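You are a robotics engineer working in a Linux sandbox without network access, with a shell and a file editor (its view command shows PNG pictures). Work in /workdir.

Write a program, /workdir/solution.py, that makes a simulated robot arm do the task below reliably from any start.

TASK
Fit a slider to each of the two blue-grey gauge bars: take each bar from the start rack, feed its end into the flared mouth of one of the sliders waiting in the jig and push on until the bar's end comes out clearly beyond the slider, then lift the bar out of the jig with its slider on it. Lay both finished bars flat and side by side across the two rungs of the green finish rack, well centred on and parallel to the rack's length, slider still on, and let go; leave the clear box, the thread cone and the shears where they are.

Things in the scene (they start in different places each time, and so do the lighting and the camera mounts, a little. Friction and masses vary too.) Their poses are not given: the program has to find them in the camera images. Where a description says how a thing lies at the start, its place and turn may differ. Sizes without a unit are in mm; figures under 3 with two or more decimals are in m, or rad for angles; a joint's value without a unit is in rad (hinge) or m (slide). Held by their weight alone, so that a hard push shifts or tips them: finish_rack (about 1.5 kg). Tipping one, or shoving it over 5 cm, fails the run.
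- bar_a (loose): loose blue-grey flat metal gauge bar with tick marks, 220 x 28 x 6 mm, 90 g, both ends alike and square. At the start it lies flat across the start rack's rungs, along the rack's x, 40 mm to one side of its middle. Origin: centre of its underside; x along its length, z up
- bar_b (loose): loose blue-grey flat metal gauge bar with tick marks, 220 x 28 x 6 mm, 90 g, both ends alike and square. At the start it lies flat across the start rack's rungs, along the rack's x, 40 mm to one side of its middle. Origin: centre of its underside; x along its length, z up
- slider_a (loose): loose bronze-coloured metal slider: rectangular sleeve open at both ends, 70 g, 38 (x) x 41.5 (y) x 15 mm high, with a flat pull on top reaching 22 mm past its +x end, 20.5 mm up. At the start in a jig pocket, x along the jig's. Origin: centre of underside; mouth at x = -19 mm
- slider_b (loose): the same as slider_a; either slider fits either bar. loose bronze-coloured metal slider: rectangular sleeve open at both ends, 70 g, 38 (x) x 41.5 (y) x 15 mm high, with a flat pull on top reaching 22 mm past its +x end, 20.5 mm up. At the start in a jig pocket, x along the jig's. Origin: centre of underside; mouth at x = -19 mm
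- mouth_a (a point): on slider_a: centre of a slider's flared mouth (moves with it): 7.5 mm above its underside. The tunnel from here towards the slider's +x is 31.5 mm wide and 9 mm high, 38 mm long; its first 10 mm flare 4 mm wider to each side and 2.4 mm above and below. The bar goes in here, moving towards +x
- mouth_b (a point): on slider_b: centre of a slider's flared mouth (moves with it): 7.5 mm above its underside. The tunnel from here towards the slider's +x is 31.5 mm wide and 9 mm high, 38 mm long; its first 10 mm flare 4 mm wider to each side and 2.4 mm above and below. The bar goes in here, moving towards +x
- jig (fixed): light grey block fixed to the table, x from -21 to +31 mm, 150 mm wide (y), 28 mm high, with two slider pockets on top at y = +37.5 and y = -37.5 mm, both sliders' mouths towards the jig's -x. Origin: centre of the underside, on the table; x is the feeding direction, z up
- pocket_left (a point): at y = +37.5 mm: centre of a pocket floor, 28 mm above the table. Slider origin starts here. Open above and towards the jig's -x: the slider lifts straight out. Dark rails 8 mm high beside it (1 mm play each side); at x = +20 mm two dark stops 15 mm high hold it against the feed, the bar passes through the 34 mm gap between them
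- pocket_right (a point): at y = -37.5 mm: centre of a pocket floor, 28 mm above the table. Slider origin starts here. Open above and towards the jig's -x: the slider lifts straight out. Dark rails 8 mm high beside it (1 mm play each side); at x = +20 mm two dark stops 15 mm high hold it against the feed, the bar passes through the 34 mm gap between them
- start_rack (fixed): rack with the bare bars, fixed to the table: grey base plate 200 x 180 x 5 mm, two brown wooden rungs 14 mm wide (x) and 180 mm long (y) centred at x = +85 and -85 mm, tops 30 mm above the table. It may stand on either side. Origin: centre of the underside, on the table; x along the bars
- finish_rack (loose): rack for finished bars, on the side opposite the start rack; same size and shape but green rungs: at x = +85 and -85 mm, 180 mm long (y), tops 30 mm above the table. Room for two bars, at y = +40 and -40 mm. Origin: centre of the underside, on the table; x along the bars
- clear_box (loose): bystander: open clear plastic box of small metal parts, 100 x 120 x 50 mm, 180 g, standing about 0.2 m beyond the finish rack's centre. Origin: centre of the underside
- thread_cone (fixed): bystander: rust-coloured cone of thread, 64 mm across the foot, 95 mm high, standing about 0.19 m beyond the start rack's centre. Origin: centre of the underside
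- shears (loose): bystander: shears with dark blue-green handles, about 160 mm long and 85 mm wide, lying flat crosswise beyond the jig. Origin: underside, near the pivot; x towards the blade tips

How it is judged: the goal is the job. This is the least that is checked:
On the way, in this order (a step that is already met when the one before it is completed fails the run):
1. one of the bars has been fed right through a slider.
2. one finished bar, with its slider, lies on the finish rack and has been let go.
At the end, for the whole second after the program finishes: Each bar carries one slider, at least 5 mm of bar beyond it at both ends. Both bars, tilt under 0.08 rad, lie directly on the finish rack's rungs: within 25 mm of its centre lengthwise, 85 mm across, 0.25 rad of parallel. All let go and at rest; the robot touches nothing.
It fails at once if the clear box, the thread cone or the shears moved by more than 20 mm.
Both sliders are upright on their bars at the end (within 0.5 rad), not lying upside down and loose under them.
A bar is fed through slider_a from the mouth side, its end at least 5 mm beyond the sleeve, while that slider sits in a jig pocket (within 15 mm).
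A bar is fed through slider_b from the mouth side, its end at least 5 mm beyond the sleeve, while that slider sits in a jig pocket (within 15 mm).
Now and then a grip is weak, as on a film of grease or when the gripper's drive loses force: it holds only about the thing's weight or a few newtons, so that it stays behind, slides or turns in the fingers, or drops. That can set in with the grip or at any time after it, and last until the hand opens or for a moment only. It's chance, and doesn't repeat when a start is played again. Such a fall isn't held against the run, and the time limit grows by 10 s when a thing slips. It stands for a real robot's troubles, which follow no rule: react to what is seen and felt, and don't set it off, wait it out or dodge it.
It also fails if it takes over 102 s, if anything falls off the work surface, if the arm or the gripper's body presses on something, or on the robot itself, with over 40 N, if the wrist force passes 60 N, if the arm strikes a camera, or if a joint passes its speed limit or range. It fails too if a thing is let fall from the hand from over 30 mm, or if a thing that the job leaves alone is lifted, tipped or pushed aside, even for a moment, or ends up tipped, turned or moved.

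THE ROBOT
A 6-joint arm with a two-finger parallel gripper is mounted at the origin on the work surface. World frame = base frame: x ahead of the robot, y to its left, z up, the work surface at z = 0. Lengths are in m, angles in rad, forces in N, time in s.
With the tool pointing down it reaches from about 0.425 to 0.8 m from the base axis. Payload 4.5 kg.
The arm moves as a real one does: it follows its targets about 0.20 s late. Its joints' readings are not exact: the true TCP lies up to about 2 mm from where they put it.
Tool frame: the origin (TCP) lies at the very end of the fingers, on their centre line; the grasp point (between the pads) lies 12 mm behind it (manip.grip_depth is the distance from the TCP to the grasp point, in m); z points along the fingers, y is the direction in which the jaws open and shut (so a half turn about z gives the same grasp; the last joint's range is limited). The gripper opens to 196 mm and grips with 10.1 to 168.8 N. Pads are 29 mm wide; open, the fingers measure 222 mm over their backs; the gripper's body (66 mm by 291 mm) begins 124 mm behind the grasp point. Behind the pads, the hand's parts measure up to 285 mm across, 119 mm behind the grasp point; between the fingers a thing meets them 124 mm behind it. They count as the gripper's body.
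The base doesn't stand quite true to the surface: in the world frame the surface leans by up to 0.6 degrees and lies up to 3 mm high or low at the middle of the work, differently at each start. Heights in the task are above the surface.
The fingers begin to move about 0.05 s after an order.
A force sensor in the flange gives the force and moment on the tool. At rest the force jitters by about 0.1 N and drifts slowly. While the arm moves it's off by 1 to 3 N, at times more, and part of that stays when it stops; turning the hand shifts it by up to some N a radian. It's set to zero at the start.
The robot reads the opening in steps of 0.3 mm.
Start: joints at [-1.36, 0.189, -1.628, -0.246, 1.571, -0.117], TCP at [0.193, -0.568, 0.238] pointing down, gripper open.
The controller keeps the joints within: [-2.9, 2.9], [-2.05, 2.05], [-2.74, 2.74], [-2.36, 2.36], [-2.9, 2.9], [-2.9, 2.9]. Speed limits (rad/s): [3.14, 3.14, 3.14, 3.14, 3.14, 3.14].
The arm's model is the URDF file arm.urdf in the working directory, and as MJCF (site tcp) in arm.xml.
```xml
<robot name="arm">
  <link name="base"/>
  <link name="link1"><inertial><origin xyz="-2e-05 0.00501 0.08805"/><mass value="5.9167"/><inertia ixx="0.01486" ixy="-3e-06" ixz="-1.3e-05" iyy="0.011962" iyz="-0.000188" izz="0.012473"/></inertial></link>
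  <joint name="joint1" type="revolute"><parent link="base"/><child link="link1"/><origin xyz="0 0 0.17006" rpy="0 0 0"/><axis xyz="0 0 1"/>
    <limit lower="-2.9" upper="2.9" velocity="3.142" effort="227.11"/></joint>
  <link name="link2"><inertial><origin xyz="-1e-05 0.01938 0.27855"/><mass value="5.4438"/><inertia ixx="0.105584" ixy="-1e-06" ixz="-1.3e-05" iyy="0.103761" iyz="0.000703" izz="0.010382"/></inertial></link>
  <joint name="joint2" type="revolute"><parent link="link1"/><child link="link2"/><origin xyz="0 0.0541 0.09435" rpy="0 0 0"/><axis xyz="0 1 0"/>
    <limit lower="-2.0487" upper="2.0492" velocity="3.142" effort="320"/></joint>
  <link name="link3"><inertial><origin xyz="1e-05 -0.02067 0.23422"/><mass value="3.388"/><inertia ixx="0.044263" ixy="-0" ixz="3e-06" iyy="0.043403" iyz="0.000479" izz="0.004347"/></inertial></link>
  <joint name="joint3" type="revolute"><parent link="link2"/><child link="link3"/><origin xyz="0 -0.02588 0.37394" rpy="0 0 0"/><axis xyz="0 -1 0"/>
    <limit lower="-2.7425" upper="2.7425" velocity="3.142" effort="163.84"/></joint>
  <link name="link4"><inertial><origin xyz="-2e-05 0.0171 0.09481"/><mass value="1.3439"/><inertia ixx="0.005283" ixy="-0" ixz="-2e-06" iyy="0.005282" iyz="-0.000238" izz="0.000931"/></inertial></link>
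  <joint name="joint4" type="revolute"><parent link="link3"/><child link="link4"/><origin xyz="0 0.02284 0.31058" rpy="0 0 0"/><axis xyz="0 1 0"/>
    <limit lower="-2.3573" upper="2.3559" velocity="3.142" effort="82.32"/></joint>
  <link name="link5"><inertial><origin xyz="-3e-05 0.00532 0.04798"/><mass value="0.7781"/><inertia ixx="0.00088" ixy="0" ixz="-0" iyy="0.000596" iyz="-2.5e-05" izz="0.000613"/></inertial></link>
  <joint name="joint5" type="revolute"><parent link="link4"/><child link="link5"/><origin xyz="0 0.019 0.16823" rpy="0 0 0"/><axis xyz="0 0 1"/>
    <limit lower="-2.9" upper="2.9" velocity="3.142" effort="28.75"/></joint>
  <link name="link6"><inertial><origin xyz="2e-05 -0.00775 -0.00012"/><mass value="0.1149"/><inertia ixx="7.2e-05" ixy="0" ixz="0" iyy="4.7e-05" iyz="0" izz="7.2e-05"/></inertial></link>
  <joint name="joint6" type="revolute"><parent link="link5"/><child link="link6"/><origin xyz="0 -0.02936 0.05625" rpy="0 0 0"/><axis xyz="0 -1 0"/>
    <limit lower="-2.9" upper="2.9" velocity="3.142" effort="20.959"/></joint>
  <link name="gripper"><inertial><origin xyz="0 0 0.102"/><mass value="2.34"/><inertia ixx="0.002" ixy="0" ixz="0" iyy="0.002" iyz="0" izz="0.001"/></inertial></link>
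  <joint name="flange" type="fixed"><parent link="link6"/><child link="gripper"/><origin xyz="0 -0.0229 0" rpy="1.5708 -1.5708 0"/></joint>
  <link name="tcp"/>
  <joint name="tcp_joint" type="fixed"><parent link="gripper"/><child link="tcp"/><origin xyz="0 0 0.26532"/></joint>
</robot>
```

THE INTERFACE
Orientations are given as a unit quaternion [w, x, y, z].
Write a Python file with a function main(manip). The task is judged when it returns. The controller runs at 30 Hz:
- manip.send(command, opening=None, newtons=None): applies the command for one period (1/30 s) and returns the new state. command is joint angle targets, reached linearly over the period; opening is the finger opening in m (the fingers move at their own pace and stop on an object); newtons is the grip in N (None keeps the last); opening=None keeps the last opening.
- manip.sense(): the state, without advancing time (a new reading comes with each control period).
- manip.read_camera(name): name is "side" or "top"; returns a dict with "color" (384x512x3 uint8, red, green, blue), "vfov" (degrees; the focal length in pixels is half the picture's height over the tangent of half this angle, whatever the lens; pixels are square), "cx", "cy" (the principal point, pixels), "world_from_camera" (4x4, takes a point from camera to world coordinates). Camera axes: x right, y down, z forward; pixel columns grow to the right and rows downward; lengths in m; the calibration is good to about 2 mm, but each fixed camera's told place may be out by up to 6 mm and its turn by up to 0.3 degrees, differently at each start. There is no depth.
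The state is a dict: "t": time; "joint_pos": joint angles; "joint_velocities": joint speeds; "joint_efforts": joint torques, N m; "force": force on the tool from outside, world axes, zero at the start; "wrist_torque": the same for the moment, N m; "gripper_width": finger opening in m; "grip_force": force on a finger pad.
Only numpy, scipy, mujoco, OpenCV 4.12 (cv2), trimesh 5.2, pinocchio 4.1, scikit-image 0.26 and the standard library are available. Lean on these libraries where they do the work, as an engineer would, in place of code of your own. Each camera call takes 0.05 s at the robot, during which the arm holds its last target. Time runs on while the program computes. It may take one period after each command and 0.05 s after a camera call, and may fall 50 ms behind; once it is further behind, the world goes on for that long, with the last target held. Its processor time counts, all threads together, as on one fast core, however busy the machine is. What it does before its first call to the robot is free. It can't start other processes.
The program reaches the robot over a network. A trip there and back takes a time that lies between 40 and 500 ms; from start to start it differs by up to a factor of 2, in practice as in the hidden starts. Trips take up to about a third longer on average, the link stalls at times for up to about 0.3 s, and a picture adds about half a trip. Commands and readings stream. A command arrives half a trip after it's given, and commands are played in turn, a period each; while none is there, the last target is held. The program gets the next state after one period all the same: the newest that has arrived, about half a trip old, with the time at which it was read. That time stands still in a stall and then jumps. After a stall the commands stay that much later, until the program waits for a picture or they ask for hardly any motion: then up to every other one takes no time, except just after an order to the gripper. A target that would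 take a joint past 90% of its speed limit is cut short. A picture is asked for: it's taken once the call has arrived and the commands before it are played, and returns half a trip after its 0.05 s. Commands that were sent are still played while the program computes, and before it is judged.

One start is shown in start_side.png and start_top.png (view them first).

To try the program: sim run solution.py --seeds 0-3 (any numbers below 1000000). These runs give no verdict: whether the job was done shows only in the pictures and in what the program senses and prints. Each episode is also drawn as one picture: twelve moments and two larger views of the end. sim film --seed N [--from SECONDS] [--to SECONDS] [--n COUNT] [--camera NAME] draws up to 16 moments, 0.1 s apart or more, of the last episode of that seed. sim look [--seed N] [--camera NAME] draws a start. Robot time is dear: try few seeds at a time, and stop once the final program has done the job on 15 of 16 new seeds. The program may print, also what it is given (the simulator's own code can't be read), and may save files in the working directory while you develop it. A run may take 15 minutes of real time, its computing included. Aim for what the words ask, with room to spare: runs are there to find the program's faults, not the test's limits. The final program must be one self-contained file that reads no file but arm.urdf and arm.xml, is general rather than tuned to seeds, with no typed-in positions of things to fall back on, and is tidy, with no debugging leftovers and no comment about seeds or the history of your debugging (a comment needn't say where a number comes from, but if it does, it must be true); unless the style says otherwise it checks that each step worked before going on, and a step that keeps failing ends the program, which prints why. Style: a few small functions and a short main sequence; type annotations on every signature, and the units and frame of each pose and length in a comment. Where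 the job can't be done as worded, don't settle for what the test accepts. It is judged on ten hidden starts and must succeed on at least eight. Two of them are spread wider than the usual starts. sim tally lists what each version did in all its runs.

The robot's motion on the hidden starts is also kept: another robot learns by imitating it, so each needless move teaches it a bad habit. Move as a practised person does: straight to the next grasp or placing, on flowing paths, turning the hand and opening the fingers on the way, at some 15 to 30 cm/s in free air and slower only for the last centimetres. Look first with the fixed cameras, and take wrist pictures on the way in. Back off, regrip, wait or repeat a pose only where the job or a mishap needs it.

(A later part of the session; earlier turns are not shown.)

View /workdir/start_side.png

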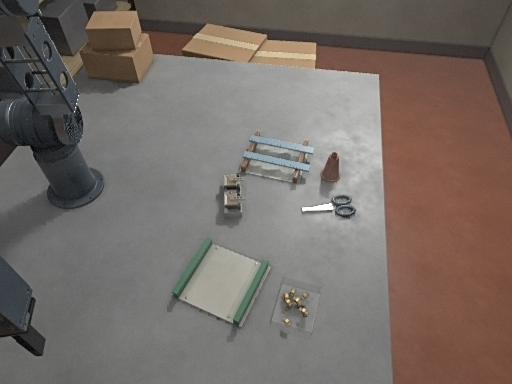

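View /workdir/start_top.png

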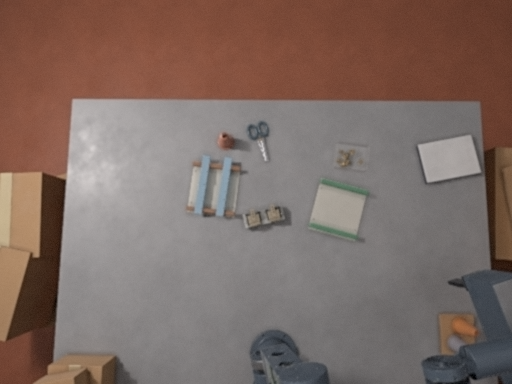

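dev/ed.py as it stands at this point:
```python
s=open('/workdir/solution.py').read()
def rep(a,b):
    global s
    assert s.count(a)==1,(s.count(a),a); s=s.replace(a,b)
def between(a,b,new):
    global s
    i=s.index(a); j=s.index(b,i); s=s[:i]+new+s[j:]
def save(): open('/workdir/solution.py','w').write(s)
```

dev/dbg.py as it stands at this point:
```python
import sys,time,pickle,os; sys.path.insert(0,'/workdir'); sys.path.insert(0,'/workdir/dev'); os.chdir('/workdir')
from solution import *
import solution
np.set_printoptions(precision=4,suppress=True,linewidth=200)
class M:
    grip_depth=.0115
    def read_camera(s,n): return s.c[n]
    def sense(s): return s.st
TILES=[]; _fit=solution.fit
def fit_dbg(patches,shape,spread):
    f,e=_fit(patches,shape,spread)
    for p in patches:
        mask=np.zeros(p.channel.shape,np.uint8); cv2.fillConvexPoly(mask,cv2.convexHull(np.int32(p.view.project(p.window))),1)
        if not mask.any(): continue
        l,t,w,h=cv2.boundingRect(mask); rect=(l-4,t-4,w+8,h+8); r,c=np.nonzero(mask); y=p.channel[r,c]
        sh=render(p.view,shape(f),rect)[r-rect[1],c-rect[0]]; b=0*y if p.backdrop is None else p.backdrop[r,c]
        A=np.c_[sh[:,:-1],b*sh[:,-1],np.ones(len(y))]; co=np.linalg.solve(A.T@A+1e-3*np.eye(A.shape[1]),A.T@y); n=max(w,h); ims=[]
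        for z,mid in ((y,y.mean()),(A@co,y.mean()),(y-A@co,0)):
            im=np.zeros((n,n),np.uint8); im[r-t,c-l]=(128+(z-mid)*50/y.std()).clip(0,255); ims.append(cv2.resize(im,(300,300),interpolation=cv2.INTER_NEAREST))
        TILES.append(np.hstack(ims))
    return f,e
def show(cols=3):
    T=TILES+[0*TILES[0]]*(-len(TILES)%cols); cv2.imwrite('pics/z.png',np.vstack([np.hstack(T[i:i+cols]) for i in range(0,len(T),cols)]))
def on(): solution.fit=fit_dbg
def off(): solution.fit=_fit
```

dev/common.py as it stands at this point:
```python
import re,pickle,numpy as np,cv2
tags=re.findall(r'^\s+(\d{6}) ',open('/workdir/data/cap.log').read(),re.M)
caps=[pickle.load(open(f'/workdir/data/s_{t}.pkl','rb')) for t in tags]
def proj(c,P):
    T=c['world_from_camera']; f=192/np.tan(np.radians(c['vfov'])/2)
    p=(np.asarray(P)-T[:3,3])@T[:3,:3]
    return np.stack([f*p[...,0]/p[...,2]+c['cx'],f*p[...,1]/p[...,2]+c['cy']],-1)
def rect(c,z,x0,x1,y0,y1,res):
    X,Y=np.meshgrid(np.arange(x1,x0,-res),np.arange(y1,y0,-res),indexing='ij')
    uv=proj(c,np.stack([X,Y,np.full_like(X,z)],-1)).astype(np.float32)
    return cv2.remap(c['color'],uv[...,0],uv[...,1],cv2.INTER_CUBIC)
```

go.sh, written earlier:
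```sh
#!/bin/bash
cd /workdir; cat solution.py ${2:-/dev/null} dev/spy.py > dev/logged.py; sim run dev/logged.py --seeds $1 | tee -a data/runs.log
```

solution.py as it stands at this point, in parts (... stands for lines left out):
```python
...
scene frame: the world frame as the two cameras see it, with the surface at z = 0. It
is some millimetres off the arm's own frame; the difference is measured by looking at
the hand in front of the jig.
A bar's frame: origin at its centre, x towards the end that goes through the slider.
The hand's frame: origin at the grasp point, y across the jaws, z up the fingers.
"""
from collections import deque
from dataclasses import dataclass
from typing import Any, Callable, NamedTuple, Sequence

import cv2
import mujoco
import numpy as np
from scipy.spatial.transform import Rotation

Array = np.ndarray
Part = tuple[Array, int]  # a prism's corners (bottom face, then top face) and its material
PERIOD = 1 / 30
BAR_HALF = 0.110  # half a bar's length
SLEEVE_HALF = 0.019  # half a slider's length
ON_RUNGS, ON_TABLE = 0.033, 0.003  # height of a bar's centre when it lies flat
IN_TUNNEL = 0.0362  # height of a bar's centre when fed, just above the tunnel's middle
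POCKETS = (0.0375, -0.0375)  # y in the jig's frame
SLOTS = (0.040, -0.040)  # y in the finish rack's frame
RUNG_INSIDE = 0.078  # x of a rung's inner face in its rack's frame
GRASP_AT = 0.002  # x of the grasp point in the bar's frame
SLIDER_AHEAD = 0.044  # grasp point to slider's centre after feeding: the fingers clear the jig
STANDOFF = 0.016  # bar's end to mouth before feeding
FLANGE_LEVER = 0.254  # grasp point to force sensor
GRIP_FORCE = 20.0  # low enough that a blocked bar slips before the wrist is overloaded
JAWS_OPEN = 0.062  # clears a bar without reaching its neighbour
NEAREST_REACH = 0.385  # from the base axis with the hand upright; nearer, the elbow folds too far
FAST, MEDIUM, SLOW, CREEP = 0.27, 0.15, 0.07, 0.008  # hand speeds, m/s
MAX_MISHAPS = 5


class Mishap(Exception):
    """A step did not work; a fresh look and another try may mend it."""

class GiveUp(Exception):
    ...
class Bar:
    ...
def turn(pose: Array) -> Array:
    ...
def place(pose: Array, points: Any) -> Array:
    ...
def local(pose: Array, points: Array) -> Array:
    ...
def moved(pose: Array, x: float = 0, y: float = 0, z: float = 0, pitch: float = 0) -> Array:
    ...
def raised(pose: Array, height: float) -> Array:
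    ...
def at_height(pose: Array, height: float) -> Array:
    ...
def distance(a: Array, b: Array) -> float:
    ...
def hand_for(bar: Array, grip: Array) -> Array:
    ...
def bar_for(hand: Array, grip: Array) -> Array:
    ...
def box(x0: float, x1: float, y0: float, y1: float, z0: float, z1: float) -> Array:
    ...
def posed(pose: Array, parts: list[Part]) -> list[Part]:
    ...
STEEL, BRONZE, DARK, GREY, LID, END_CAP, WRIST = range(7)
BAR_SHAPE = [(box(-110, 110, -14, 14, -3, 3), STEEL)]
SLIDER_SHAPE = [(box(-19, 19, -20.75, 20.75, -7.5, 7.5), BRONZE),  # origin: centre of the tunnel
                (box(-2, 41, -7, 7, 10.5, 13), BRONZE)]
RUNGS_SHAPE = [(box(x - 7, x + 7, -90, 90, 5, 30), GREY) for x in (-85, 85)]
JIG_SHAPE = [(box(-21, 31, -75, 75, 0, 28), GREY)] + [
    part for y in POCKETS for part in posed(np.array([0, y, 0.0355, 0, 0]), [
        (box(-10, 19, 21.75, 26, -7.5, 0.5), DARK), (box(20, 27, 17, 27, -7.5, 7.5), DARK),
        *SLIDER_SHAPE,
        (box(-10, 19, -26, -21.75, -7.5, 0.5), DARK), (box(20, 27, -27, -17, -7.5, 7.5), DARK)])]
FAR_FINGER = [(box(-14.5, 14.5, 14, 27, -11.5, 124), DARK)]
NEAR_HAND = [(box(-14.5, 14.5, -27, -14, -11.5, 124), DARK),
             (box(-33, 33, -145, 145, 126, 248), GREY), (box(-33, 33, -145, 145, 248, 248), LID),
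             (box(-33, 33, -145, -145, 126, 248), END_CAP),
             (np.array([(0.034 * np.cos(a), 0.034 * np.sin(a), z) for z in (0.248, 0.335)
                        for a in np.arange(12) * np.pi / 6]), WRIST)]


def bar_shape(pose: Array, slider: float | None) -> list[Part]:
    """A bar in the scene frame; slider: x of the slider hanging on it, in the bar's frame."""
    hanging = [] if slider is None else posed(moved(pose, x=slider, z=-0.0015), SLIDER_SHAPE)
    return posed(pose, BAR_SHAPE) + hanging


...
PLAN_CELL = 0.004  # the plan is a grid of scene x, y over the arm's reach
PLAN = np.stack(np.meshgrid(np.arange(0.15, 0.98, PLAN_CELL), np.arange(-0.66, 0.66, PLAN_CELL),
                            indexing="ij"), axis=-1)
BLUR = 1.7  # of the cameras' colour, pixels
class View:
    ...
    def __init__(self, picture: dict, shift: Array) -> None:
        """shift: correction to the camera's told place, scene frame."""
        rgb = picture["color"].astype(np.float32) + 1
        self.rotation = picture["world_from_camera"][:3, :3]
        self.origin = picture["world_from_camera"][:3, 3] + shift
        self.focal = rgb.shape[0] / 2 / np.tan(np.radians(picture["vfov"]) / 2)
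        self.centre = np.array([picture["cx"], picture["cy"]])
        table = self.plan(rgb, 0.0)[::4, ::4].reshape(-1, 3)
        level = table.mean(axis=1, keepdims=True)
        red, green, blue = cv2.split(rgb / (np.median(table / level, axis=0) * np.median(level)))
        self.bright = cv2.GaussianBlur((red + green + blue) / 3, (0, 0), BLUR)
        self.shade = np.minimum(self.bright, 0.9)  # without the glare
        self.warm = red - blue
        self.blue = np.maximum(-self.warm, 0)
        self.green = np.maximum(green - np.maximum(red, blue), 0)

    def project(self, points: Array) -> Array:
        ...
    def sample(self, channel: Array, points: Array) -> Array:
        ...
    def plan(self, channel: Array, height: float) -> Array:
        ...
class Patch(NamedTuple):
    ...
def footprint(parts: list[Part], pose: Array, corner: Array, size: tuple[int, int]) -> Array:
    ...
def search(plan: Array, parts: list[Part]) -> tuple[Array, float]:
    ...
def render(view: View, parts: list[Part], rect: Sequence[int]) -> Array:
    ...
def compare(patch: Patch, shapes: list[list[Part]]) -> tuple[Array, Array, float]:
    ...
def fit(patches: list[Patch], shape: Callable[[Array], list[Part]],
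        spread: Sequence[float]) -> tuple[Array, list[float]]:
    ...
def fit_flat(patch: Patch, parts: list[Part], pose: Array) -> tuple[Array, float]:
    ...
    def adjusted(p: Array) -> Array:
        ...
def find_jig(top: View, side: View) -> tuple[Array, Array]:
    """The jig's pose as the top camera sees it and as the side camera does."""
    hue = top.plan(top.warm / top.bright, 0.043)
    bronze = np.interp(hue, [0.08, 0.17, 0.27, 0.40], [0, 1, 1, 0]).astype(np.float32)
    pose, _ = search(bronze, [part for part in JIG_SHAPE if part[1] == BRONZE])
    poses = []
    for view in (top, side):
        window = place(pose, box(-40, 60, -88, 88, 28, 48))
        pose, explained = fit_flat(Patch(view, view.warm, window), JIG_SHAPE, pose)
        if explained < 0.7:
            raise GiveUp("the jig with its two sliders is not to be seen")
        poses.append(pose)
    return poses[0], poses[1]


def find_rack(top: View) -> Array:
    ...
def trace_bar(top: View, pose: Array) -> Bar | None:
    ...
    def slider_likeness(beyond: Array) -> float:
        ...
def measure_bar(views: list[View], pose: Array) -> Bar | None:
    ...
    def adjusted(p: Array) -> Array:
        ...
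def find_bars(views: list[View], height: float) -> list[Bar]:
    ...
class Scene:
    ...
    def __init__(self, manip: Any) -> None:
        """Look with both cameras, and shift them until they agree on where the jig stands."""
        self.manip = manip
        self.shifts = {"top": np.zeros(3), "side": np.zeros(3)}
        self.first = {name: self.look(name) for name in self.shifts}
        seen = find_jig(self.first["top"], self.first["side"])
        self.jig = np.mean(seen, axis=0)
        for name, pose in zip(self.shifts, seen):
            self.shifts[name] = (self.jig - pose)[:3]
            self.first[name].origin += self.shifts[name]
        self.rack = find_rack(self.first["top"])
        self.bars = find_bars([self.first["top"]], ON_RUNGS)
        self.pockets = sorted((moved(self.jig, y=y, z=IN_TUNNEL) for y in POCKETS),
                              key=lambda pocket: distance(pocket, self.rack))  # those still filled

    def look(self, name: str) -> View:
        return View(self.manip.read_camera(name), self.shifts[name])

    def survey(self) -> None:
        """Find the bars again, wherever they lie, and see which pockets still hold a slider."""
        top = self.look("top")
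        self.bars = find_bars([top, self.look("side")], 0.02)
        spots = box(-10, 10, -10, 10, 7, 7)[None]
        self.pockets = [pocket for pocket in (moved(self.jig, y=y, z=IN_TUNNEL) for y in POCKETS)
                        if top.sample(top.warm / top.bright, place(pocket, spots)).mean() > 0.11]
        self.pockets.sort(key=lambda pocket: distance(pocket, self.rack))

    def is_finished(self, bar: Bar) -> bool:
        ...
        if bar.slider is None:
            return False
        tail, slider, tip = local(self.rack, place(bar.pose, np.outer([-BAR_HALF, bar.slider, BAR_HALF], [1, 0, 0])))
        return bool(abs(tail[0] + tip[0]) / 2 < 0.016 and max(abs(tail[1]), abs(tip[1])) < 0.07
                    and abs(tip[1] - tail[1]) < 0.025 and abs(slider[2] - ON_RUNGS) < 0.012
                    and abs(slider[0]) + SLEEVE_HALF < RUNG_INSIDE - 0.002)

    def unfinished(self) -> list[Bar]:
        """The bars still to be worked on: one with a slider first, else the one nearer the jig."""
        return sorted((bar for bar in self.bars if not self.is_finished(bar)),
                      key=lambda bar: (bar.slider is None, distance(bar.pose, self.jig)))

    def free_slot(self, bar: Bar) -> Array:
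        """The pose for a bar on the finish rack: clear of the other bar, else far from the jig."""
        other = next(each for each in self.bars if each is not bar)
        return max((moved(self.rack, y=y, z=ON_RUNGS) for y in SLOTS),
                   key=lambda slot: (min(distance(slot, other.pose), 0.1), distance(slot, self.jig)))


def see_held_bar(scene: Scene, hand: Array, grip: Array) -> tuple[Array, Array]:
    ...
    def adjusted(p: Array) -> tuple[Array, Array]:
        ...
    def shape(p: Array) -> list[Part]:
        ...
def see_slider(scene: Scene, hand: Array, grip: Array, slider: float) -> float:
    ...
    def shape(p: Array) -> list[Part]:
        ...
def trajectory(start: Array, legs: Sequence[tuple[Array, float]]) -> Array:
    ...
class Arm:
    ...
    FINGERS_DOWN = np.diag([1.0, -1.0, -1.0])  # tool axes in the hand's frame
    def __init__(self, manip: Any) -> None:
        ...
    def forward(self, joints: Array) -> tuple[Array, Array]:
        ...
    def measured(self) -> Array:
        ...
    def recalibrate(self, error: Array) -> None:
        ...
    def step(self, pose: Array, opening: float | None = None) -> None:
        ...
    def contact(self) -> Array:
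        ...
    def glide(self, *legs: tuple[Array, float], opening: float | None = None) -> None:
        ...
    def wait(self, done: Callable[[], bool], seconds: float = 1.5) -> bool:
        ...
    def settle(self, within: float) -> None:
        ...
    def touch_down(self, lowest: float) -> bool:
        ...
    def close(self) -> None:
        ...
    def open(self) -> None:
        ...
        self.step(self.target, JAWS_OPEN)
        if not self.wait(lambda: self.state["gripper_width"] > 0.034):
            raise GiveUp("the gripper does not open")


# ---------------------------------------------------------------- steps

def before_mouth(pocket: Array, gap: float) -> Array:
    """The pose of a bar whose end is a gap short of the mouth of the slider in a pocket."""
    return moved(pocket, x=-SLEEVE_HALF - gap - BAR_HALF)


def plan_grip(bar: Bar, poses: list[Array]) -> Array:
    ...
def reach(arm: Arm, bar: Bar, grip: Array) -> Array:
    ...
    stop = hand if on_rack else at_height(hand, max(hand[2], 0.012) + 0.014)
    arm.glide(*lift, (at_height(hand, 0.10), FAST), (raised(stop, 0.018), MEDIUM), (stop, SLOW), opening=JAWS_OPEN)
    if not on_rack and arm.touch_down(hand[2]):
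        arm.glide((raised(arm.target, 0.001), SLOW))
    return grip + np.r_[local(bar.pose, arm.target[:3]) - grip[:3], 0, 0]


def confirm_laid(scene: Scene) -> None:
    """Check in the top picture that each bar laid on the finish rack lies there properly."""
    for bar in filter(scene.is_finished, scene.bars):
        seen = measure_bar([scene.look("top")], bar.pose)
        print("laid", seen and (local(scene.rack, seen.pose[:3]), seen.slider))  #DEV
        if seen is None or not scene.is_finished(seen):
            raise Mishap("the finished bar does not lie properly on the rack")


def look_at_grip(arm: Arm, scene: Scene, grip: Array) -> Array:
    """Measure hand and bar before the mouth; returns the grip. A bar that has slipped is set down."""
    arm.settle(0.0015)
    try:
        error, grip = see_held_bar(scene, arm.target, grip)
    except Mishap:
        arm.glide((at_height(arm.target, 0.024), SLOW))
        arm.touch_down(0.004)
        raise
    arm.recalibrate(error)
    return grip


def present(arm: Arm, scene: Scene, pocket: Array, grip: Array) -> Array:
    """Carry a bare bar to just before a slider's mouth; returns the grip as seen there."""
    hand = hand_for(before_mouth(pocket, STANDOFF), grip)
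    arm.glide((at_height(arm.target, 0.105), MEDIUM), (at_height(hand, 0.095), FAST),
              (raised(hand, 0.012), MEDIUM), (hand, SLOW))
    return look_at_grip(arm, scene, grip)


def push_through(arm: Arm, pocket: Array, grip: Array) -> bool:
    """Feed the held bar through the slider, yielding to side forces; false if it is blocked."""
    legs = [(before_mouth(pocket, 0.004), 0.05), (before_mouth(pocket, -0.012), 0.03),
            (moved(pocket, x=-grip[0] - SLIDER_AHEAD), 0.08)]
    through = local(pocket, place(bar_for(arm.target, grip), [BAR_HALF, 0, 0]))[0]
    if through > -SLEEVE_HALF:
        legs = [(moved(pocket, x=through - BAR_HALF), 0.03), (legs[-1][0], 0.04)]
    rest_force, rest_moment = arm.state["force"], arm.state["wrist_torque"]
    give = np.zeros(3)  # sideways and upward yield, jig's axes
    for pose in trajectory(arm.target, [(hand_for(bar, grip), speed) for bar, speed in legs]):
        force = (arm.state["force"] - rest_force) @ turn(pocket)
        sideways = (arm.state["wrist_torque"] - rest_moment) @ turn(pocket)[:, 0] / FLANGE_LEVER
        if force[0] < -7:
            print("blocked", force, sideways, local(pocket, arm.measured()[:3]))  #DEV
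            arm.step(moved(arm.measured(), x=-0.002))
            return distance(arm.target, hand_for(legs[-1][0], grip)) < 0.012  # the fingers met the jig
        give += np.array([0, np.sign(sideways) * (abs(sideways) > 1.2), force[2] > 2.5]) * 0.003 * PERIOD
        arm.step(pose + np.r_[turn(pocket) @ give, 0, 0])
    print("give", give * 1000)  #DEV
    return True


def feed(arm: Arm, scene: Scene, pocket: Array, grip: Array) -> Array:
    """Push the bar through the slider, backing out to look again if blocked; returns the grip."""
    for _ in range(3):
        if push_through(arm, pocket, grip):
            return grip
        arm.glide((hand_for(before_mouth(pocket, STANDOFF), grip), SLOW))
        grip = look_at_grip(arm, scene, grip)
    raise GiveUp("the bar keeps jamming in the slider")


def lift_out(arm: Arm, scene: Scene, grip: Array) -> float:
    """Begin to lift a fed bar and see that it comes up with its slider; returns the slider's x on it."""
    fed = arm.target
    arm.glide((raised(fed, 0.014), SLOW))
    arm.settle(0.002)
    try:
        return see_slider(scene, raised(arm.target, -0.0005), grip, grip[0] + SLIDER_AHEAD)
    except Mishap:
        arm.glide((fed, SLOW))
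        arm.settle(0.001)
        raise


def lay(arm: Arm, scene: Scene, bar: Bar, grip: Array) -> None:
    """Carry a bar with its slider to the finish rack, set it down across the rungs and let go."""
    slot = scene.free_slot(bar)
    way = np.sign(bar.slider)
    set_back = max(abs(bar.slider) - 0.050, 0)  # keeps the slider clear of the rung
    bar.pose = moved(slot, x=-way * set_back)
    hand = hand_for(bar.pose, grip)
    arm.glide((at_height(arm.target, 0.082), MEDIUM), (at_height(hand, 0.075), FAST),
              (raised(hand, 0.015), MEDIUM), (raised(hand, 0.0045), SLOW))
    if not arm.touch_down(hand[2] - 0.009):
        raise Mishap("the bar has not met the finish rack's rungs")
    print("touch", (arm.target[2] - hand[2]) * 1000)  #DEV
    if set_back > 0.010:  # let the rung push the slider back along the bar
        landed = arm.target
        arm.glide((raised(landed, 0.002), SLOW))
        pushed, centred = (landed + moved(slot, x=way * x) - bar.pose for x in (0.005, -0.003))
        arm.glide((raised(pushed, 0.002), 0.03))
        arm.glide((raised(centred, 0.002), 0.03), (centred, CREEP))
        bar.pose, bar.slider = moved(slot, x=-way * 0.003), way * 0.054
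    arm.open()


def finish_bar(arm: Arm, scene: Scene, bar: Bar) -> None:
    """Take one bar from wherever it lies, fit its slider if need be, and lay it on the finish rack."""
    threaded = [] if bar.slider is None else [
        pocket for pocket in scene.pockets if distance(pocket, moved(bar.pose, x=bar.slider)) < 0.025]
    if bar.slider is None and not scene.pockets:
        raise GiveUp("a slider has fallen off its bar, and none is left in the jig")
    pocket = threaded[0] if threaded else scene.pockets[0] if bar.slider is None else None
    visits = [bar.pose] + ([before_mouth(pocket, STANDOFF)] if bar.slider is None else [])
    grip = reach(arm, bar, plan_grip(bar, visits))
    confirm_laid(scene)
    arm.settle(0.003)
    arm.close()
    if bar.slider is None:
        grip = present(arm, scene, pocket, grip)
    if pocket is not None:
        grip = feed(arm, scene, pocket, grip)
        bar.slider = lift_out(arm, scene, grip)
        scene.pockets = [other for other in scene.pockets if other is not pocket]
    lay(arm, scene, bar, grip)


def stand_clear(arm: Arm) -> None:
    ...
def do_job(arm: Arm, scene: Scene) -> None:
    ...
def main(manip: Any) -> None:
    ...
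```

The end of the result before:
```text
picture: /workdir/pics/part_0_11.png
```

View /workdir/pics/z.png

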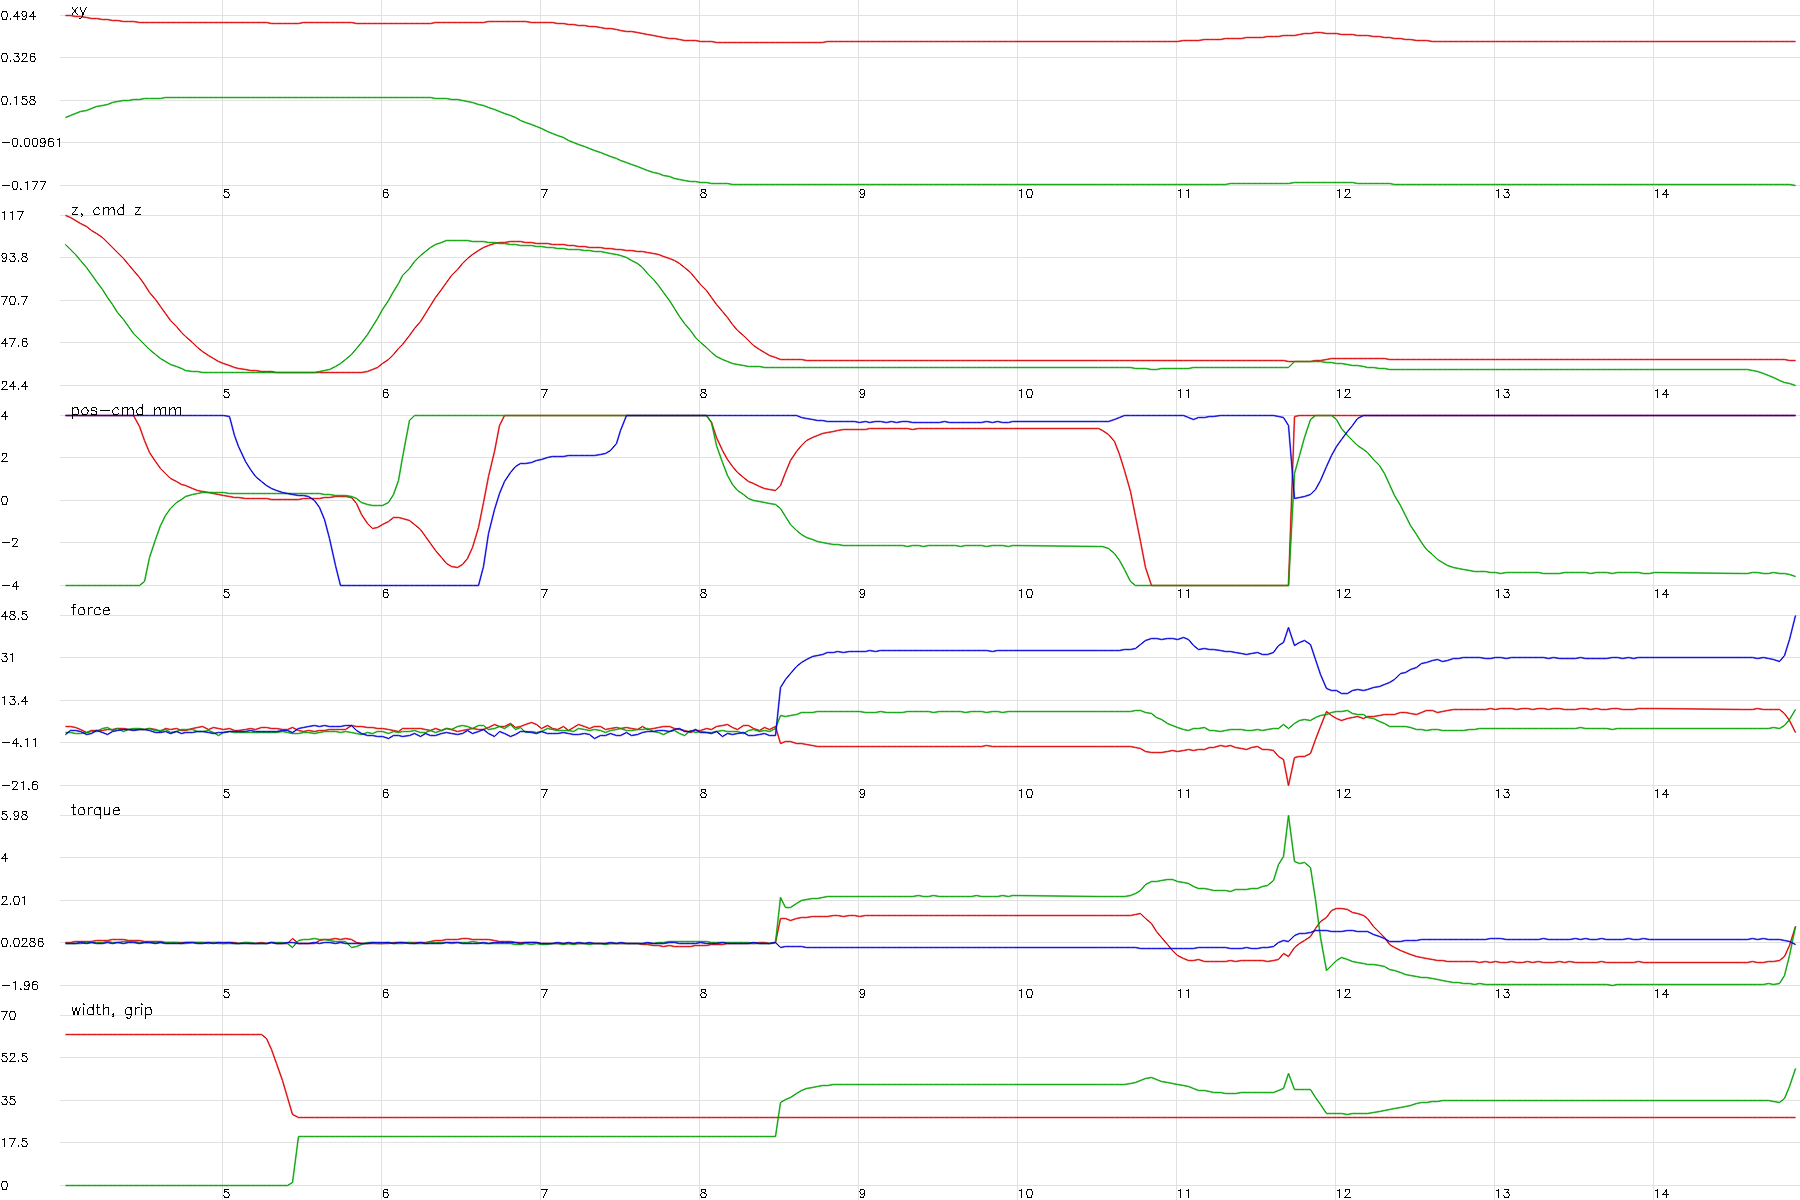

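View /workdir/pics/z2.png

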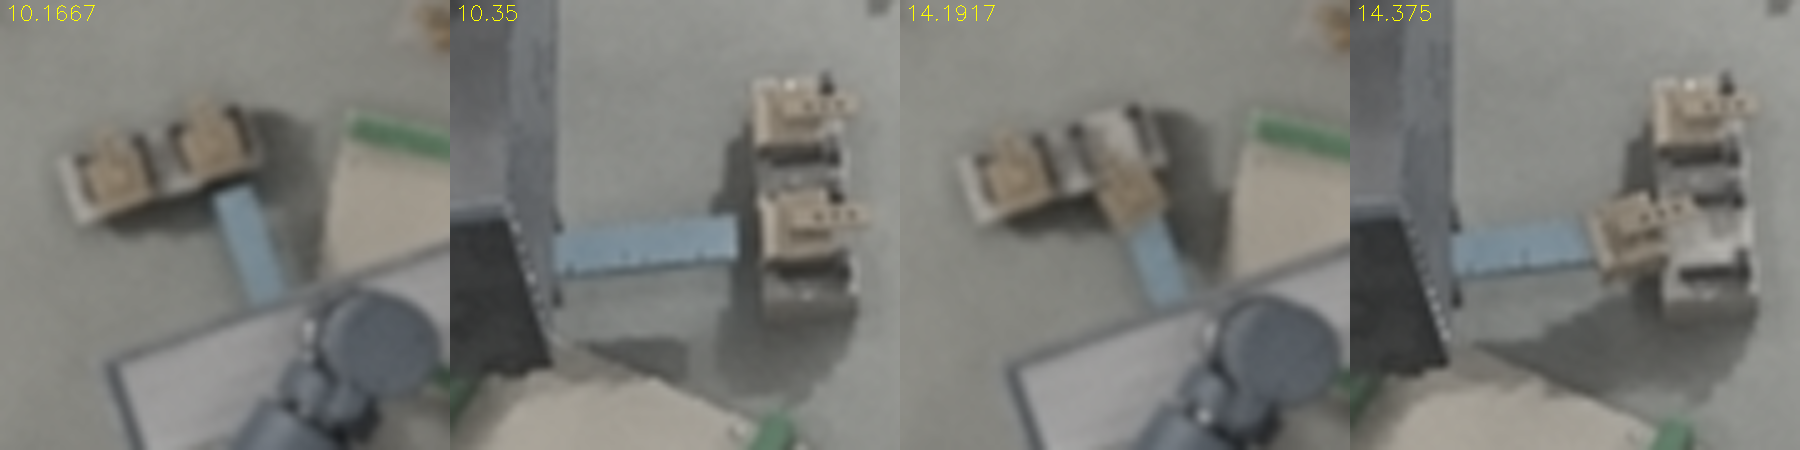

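```bash
cd /workdir/dev; python - <<'E'
from ed import *
rep("JAWS_OPEN = 0.062  # clears a bar without reaching its neighbour\n","""JAWS_OPEN, JAWS_NARROW = 0.062, 0.044  # openings round a bar, usually and where room is short
NOSE_DOWN = 0.1  # pitch of a bar fed from over a rung; it lifts the fingertips above the rung
""")
rep("0.07, 0.008  #","0.07, 0.009  #")
between("def bar_shape(","def bar_shape(",'''# Bounds of what the fingertips must keep out of, with a margin, each in its thing's own frame.
RUNG_BOUNDS = [box(x - 25, x + 25, -100, 100, -20, 33) for x in (-85, 85)]
JIG_BOUNDS = box(-25, 45, -80, 80, -20, 50)
BAR_BOUNDS = box(-114, 114, -19, 19, -50, 6)


''')
rep('''        self.pockets = sorted((moved(self.jig, y=y, z=IN_TUNNEL) for y in POCKETS),
                              key=lambda pocket: distance(pocket, self.rack))  # those still filled
''','''        self.start_rack = at_height(np.mean([bar.pose for bar in self.bars], axis=0), 0)
        self.pockets = self.filled_pockets(self.first["top"])
''')
between("    def survey(","    def unfinished(",'''    def filled_pockets(self, top: View) -> list[Array]:
        """Poses of the tunnels of the sliders still in the jig, the one nearer the finish rack first."""
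        pockets = sorted((moved(self.jig, y=y, z=IN_TUNNEL) for y in POCKETS),
                         key=lambda pocket: distance(pocket, self.rack))
        spots = box(-10, 10, -10, 10, 7, 7)[None]
        return [pocket for pocket in pockets if top.sample(top.hue, place(pocket, spots)).mean() > 0.11]

    def survey(self) -> None:
        """Find the bars again, wherever they lie, and see which pockets still hold a slider."""
        top = self.look("top")
        self.bars = find_bars([top, self.look("side")], 0.02)
        self.pockets = self.filled_pockets(top)

    def other(self, bar: Bar) -> Bar:
        return next(each for each in self.bars if each is not bar)

    def fingers_clear(self, hand: Array, opening: float, bar: Bar) -> bool:
        """Whether the fingertips of a hand that works on a bar miss the rungs, the jig and the other bar."""
        across = opening / 2 + np.array([0, 0.014])
        tips = place(hand, [(x, y, -0.012) for x in (-0.015, 0, 0.015) for y in (*across, *-across)])
        things = [(rack, bounds) for rack in (self.start_rack, self.rack) for bounds in RUNG_BOUNDS]
        things += [(self.jig, JIG_BOUNDS), (self.other(bar).pose, BAR_BOUNDS)]
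        return not any(np.all((local(pose, tips) > bounds[0]) & (local(pose, tips) < bounds[6]), axis=1).any()
                       for pose, bounds in things)

    def is_finished(self, bar: Bar) -> bool:
        """Whether a bar lies squarely in a place on the finish rack, its slider between the rungs."""
        if bar.slider is None:
            return False
        centre = local(self.rack, bar.pose[:3])
        slider = local(self.rack, place(bar.pose, [bar.slider, 0, 0]))
        return bool(np.all(np.abs(np.abs(centre) - [0, SLOTS[0], ON_RUNGS]) < [0.016, 0.014, 0.012])
                    and abs(np.sin(bar.pose[3] - self.rack[3])) < 0.12
                    and abs(slider[0]) + SLEEVE_HALF < RUNG_INSIDE - 0.002)

''')
rep('''        other = next(each for each in self.bars if each is not bar)
        return max(''','''        other = self.other(bar)
        return max(''')
rep("        self.blue = ","        self.hue = self.warm / self.bright\n        self.blue = ")
rep('''    hue = top.plan(top.warm / top.bright, 0.043)
    bronze = np.interp(hue, [''','''    bronze = np.interp(top.plan(top.hue, 0.043), [''')
between("def before_mouth(","def confirm_laid(",'''def inserted(pocket: Array, depth: float) -> Array:
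    """The pose of a bar, pitched like the pocket's pose, whose end is a depth past the slider's mouth."""
    end = moved(moved(pocket, pitch=-pocket[4]), x=depth - SLEEVE_HALF, pitch=pocket[4])
    return moved(end, x=-BAR_HALF)


def depth_in(pocket: Array, bar: Array) -> float:
    """How far the end of a bar at a pose is past the mouth of the slider in a pocket."""
    return float(local(pocket, place(bar, [BAR_HALF, 0, 0]))[0]) + SLEEVE_HALF


def choose_pocket(scene: Scene, bar: Bar) -> Array | None:
    """The pocket a bar is to be fed at, pitched as the bar must be; None if it is past that stage."""
    if bar.slider is not None:
        slider = moved(bar.pose, x=bar.slider)
        return next((pocket for pocket in scene.pockets if distance(pocket, slider) < 0.02), None)
    if not scene.pockets:
        raise GiveUp("a bar has no slider, and none is left in the jig")
    pocket = scene.pockets[0]
    lane = (inserted(pocket, depth) for depth in np.arange(-STANDOFF - 0.01, 0.08, 0.01))
    clear = all(scene.fingers_clear(hand, 0.034, bar) for hand in lane)
    return pocket if clear else moved(pocket, pitch=NOSE_DOWN)


def plan_grip(scene: Scene, bar: Bar, pocket: Array | None) -> tuple[Array, float]:
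    """The hand's pose in a bar's frame, and the opening to come with.

    The hand leans just enough to reach the bar where it lies and where it is to be fed.
    """
    way = 1 if bar.slider is None else np.sign(bar.slider)
    best = GRASP_AT if bar.slider is None else min(GRASP_AT, abs(bar.slider) - SLIDER_AHEAD)
    feeding = [inserted(pocket, -STANDOFF)] if bar.slider is None else []
    nose_down = feeding[0][4] if feeding else 0.0
    for back, opening in product(np.arange(0, 0.05, 0.01), (JAWS_OPEN, JAWS_NARROW)):
        grip = np.array([way * (best - back), 0, 0.002 if nose_down else -0.002, 0, -nose_down])
        for pose in [bar.pose, *feeding]:
            x, y, _ = place(pose, grip[:3])
            reach_per_lean = 0.33 * max(np.cos(pose[3] - np.arctan2(y, x)), 0.5)
            grip[4] = max(grip[4], (NEAREST_REACH - np.hypot(x, y)) / reach_per_lean - pose[4])
        if scene.fingers_clear(hand_for(bar.pose, grip), opening, bar):
            return grip, opening
    raise GiveUp("there is no room for the fingers beside a bar")


def reach(arm: Arm, bar: Bar, grip: Array, opening: float) -> Array:
    """Bring the open fingers round a bar; returns the grip, corrected if the table stops them short."""
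    hand = hand_for(bar.pose, grip)
    stop = at_height(hand, max(hand[2], 0.026))
    rise = [(at_height(arm.target, 0.095), MEDIUM)] if arm.target[2] < 0.09 else []
    arm.glide(*rise, (at_height(hand, 0.10), FAST), (raised(stop, 0.018), MEDIUM), (stop, SLOW), opening=opening)
    if stop[2] > hand[2] + 0.001 and arm.touch_down(hand[2]):
        arm.glide((raised(arm.target, 0.001), SLOW))
        if bar.pose[2] == ON_TABLE:  # the fingertips have felt where the table, and so the bar, really is
            return np.r_[grip[:2], arm.manip.grip_depth + 0.001 - ON_TABLE, grip[3:]]
    return np.r_[local(bar.pose, arm.target[:3]), grip[3:]]


''')
between("def look_at_grip(","def lay(",'''def look_at_grip(arm: Arm, scene: Scene, grip: Array) -> Array:
    """Measure hand and bar before the mouth; returns the grip. A bar that has slipped is set down."""
    arm.settle(0.0015)
    try:
        error, grip = see_held_bar(scene, arm.target, grip)
    except Mishap:
        arm.touch_down(0.004)
        raise
    arm.recalibrate(error)
    return grip


def present(arm: Arm, scene: Scene, pocket: Array, grip: Array) -> Array:
    """Carry a bare bar, above the cone's height, to just before a mouth; returns the grip seen there."""
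    hand = hand_for(inserted(pocket, -STANDOFF), grip)
    arm.glide((at_height(arm.target, 0.105), MEDIUM), (at_height(hand, 0.095), FAST),
              (raised(hand, 0.012), MEDIUM), (hand, SLOW))
    return look_at_grip(arm, scene, grip)


def push(arm: Arm, pocket: Array, grip: Array, goal: float) -> float:
    """Push the held bar to a depth past the mouth, yielding to side forces; returns the depth reached."""
    now = depth_in(pocket, bar_for(arm.target, grip))
    stages = [(-0.004, 0.05), (0.012, 0.03), (goal, 0.08)] if now < 0 else [(now, 0.03), (goal, 0.04)]
    legs = [(hand_for(inserted(pocket, depth), grip), speed) for depth, speed in stages]
    rest_force, rest_moment, axes = arm.state["force"], arm.state["wrist_torque"], turn(pocket)
    give = np.zeros(3)  # pocket's axes
    for pose in trajectory(arm.target, legs):
        force = (arm.state["force"] - rest_force) @ axes
        sideways = (arm.state["wrist_torque"] - rest_moment) @ axes[:, 0] / FLANGE_LEVER
        if force[0] < -7:
            print("blocked", force, sideways, local(pocket, arm.measured()[:3]))  #DEV
            arm.step(moved(arm.measured(), x=-0.002))
            break
        give += np.array([0, np.sign(sideways) * (abs(sideways) > 1.2), force[2] > 2.5]) * 0.003 * PERIOD
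        arm.step(pose + np.r_[axes @ give, 0, 0])
    print("give", give * 1000)  #DEV
    pocket[:3] += axes @ give
    return depth_in(pocket, bar_for(arm.target, grip))


def feed(arm: Arm, scene: Scene, pocket: Array, grip: Array) -> Array:
    """Feed the bar through the slider; if it stops at the mouth, back off and look again. Returns the grip."""
    for _ in range(4):
        goal = BAR_HALF - grip[0] - SLIDER_AHEAD + SLEEVE_HALF
        depth = push(arm, pocket, grip, goal)
        if depth > goal - 0.01:
            return grip
        if depth < 0.008:
            arm.glide((hand_for(inserted(pocket, -STANDOFF), grip), SLOW))
            grip = look_at_grip(arm, scene, grip)
        else:
            arm.wait(lambda: False, 0.4)
    raise GiveUp("the bar keeps jamming in the slider")


def lift_out(arm: Arm, scene: Scene, pocket: Array, grip: Array) -> float:
    """Begin to lift a fed bar and see that it comes up level; returns its slider's x on it."""
    fed = arm.target
    bar = bar_for(fed, grip)
    arm.glide((hand_for(raised(moved(bar, pitch=-bar[4]), 0.014 - 0.07 * pocket[4]), grip), SLOW))
    arm.settle(0.002)
    try:
        return see_slider(scene, arm.target, grip, BAR_HALF + SLEEVE_HALF - depth_in(pocket, bar))
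    except Mishap:
        arm.glide((raised(fed, 0.001), SLOW))
        arm.settle(0.002)
        raise


''')
rep("(at_height(arm.target, 0.082), MEDIUM), (at_height(hand, 0.075), FAST),","(at_height(arm.target, 0.073 + grip[2]), MEDIUM), (raised(hand, 0.035), FAST),")
rep("raised(hand, 0.0045)","raised(hand, 0.006)")
between("    threaded = []","    lay(arm, scene, bar, grip)",'''    pocket = choose_pocket(scene, bar)
    print("pocket", pocket)  #DEV
    grip = reach(arm, bar, *plan_grip(scene, bar, pocket))
    confirm_laid(scene)
    arm.settle(0.003)
    arm.close()
    if bar.slider is None:
        grip = present(arm, scene, pocket, grip)
    if pocket is not None:
        grip = feed(arm, scene, pocket, grip)
        bar.slider = lift_out(arm, scene, pocket, grip)
        scene.pockets = [other for other in scene.pockets if distance(other, pocket) > 0.04]
''')
rep("from dataclasses import dataclass\n","from dataclasses import dataclass\nfrom itertools import product\n")
save()
E
cd ..; cat > dev/t7.py <<'E'
from dbg import *
from common import caps
m=M()
for i,c in enumerate(caps):
    m.c=c; sc=Scene(m); out=[]
    for b in sc.unfinished():
        p=choose_pocket(sc,b); g,o=plan_grip(sc,b,p); out.append((float(p[4]),g,o)); sc.pockets.pop(0); b.pose=sc.free_slot(b); b.slider=.046
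    print(i,out)
E
python dev/t7.py; dev/go.sh 11 | cut -c1-260; cd dev; python plot.py 405292
```

View /workdir/pics/z.png

```text
0 [(0.0, array([ 0.002,  0.   , -0.002,  0.   , -0.   ]), 0.062), (0.0, array([ 0.002,  0.   , -0.002,  0.   , -0.   ]), 0.062)]
1 [(0.0, array([ 0.002,  0.   , -0.002,  0.   , -0.   ]), 0.062), (0.0, array([ 0.002,  0.   , -0.002,  0.   , -0.   ]), 0.062)]
2 [(0.0, array([ 0.002,  0.   , -0.002,  0.   , -0.   ]), 0.062), (0.0, array([ 0.002,  0.   , -0.002,  0.   , -0.   ]), 0.062)]
3 [(0.0, array([ 0.002 ,  0.    , -0.002 ,  0.    ,  0.0357]), 0.062), (0.0, array([ 0.002 ,  0.    , -0.002 ,  0.    ,  0.0644]), 0.062)]
4 [(0.0, array([ 0.002,  0.   , -0.002,  0.   , -0.   ]), 0.062), (0.0, array([ 0.002,  0.   , -0.002,  0.   , -0.   ]), 0.062)]
5 [(0.0, array([ 0.002,  0.   , -0.002,  0.   , -0.   ]), 0.062), (0.0, array([ 0.002,  0.   , -0.002,  0.   , -0.   ]), 0.062)]
6 [(0.0, array([ 0.002,  0.   , -0.002,  0.   , -0.   ]), 0.062), (0.0, array([ 0.002,  0.   , -0.002,  0.   , -0.   ]), 0.062)]
7 [(0.0, array([ 0.002,  0.   , -0.002,  0.   , -0.   ]), 0.062), (0.0, array([ 0.002,  0.   , -0.002,  0.   , -0.   ]), 0.062)]
8 [(0.0, array([ 0.002,  0.   , -0.002,  0.   , -0.   ]), 0.062), (0.0, array([ 0.002,  0.   , -0.002,  0.   , -0.   ]), 0.062)]
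9 [(0.0, array([ 0.002,  0.   , -0.002,  0.   , -0.   ]), 0.062), (0.0, array([ 0.002,  0.   , -0.002,  0.   , -0.   ]), 0.062)]
10 [(0.0, array([ 0.002,  0.   , -0.002,  0.   , -0.   ]), 0.062), (0.0, array([ 0.002,  0.   , -0.002,  0.   , -0.   ]), 0.062)]
11 [(0.1, array([ 0.002,  0.   ,  0.002,  0.   , -0.1  ]), 0.062), (0.0, array([ 0.002 ,  0.    , -0.002 ,  0.    ,  0.0377]), 0.062)]
seed 11: ran (32.9 s, 0.42 s of it while the program computed)
  peaks (forces smoothed over 0.04 s; joint_speed as a share of its limit): {'wrist_N': 11.79, 'joint_speed': 0.34}
  printed:
    pocket [ 0.5196 -0.1292  0.0362  0.3229  0.1   ]
    held [-0.1917  0.8566 -2.0049 -4.3667  7.069   0.7794] [0.992 0.946 0.989]
    give [0. 0. 0.]
    loaded [-0.3855  1.3325] [0.938]
    touch 0.2796489113160508
    pocket [ 0.4958 -0.0581  0.0362  0.3229  0.    ]
    laid (array([ 0.0018, -0.0387,  0.033 ]), np.float64(0.04300000000000001))
    held [ 0.9318  0.0521 -0.5177 -0.9119  3.2758  0.5583] [0.993 0.887 0.993]
    give [0. 0. 0.]
    loaded [-0.1483 -0.6886] [0.947]
    touch 1.0801590935395344
    survey [(array([ 0.4447, -0.2597,  0.033 , -0.2107,  0.    ]), array([0.0006, 0.0409, 0.033 ]), np.float64(0.048000000000000015)), (array([ 0.4267, -0.3376,  0.033 , -0.2125,  0.    ]), array([-0.0001, -0.0391,  0.033 ]), np.float64(0.04400000000000001))] 
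    Both bars lie on the finish rack with their sliders on.
    log 405292
seed 11 drawn, picture: /workdir/pics/film_27_11.png
1 run
```

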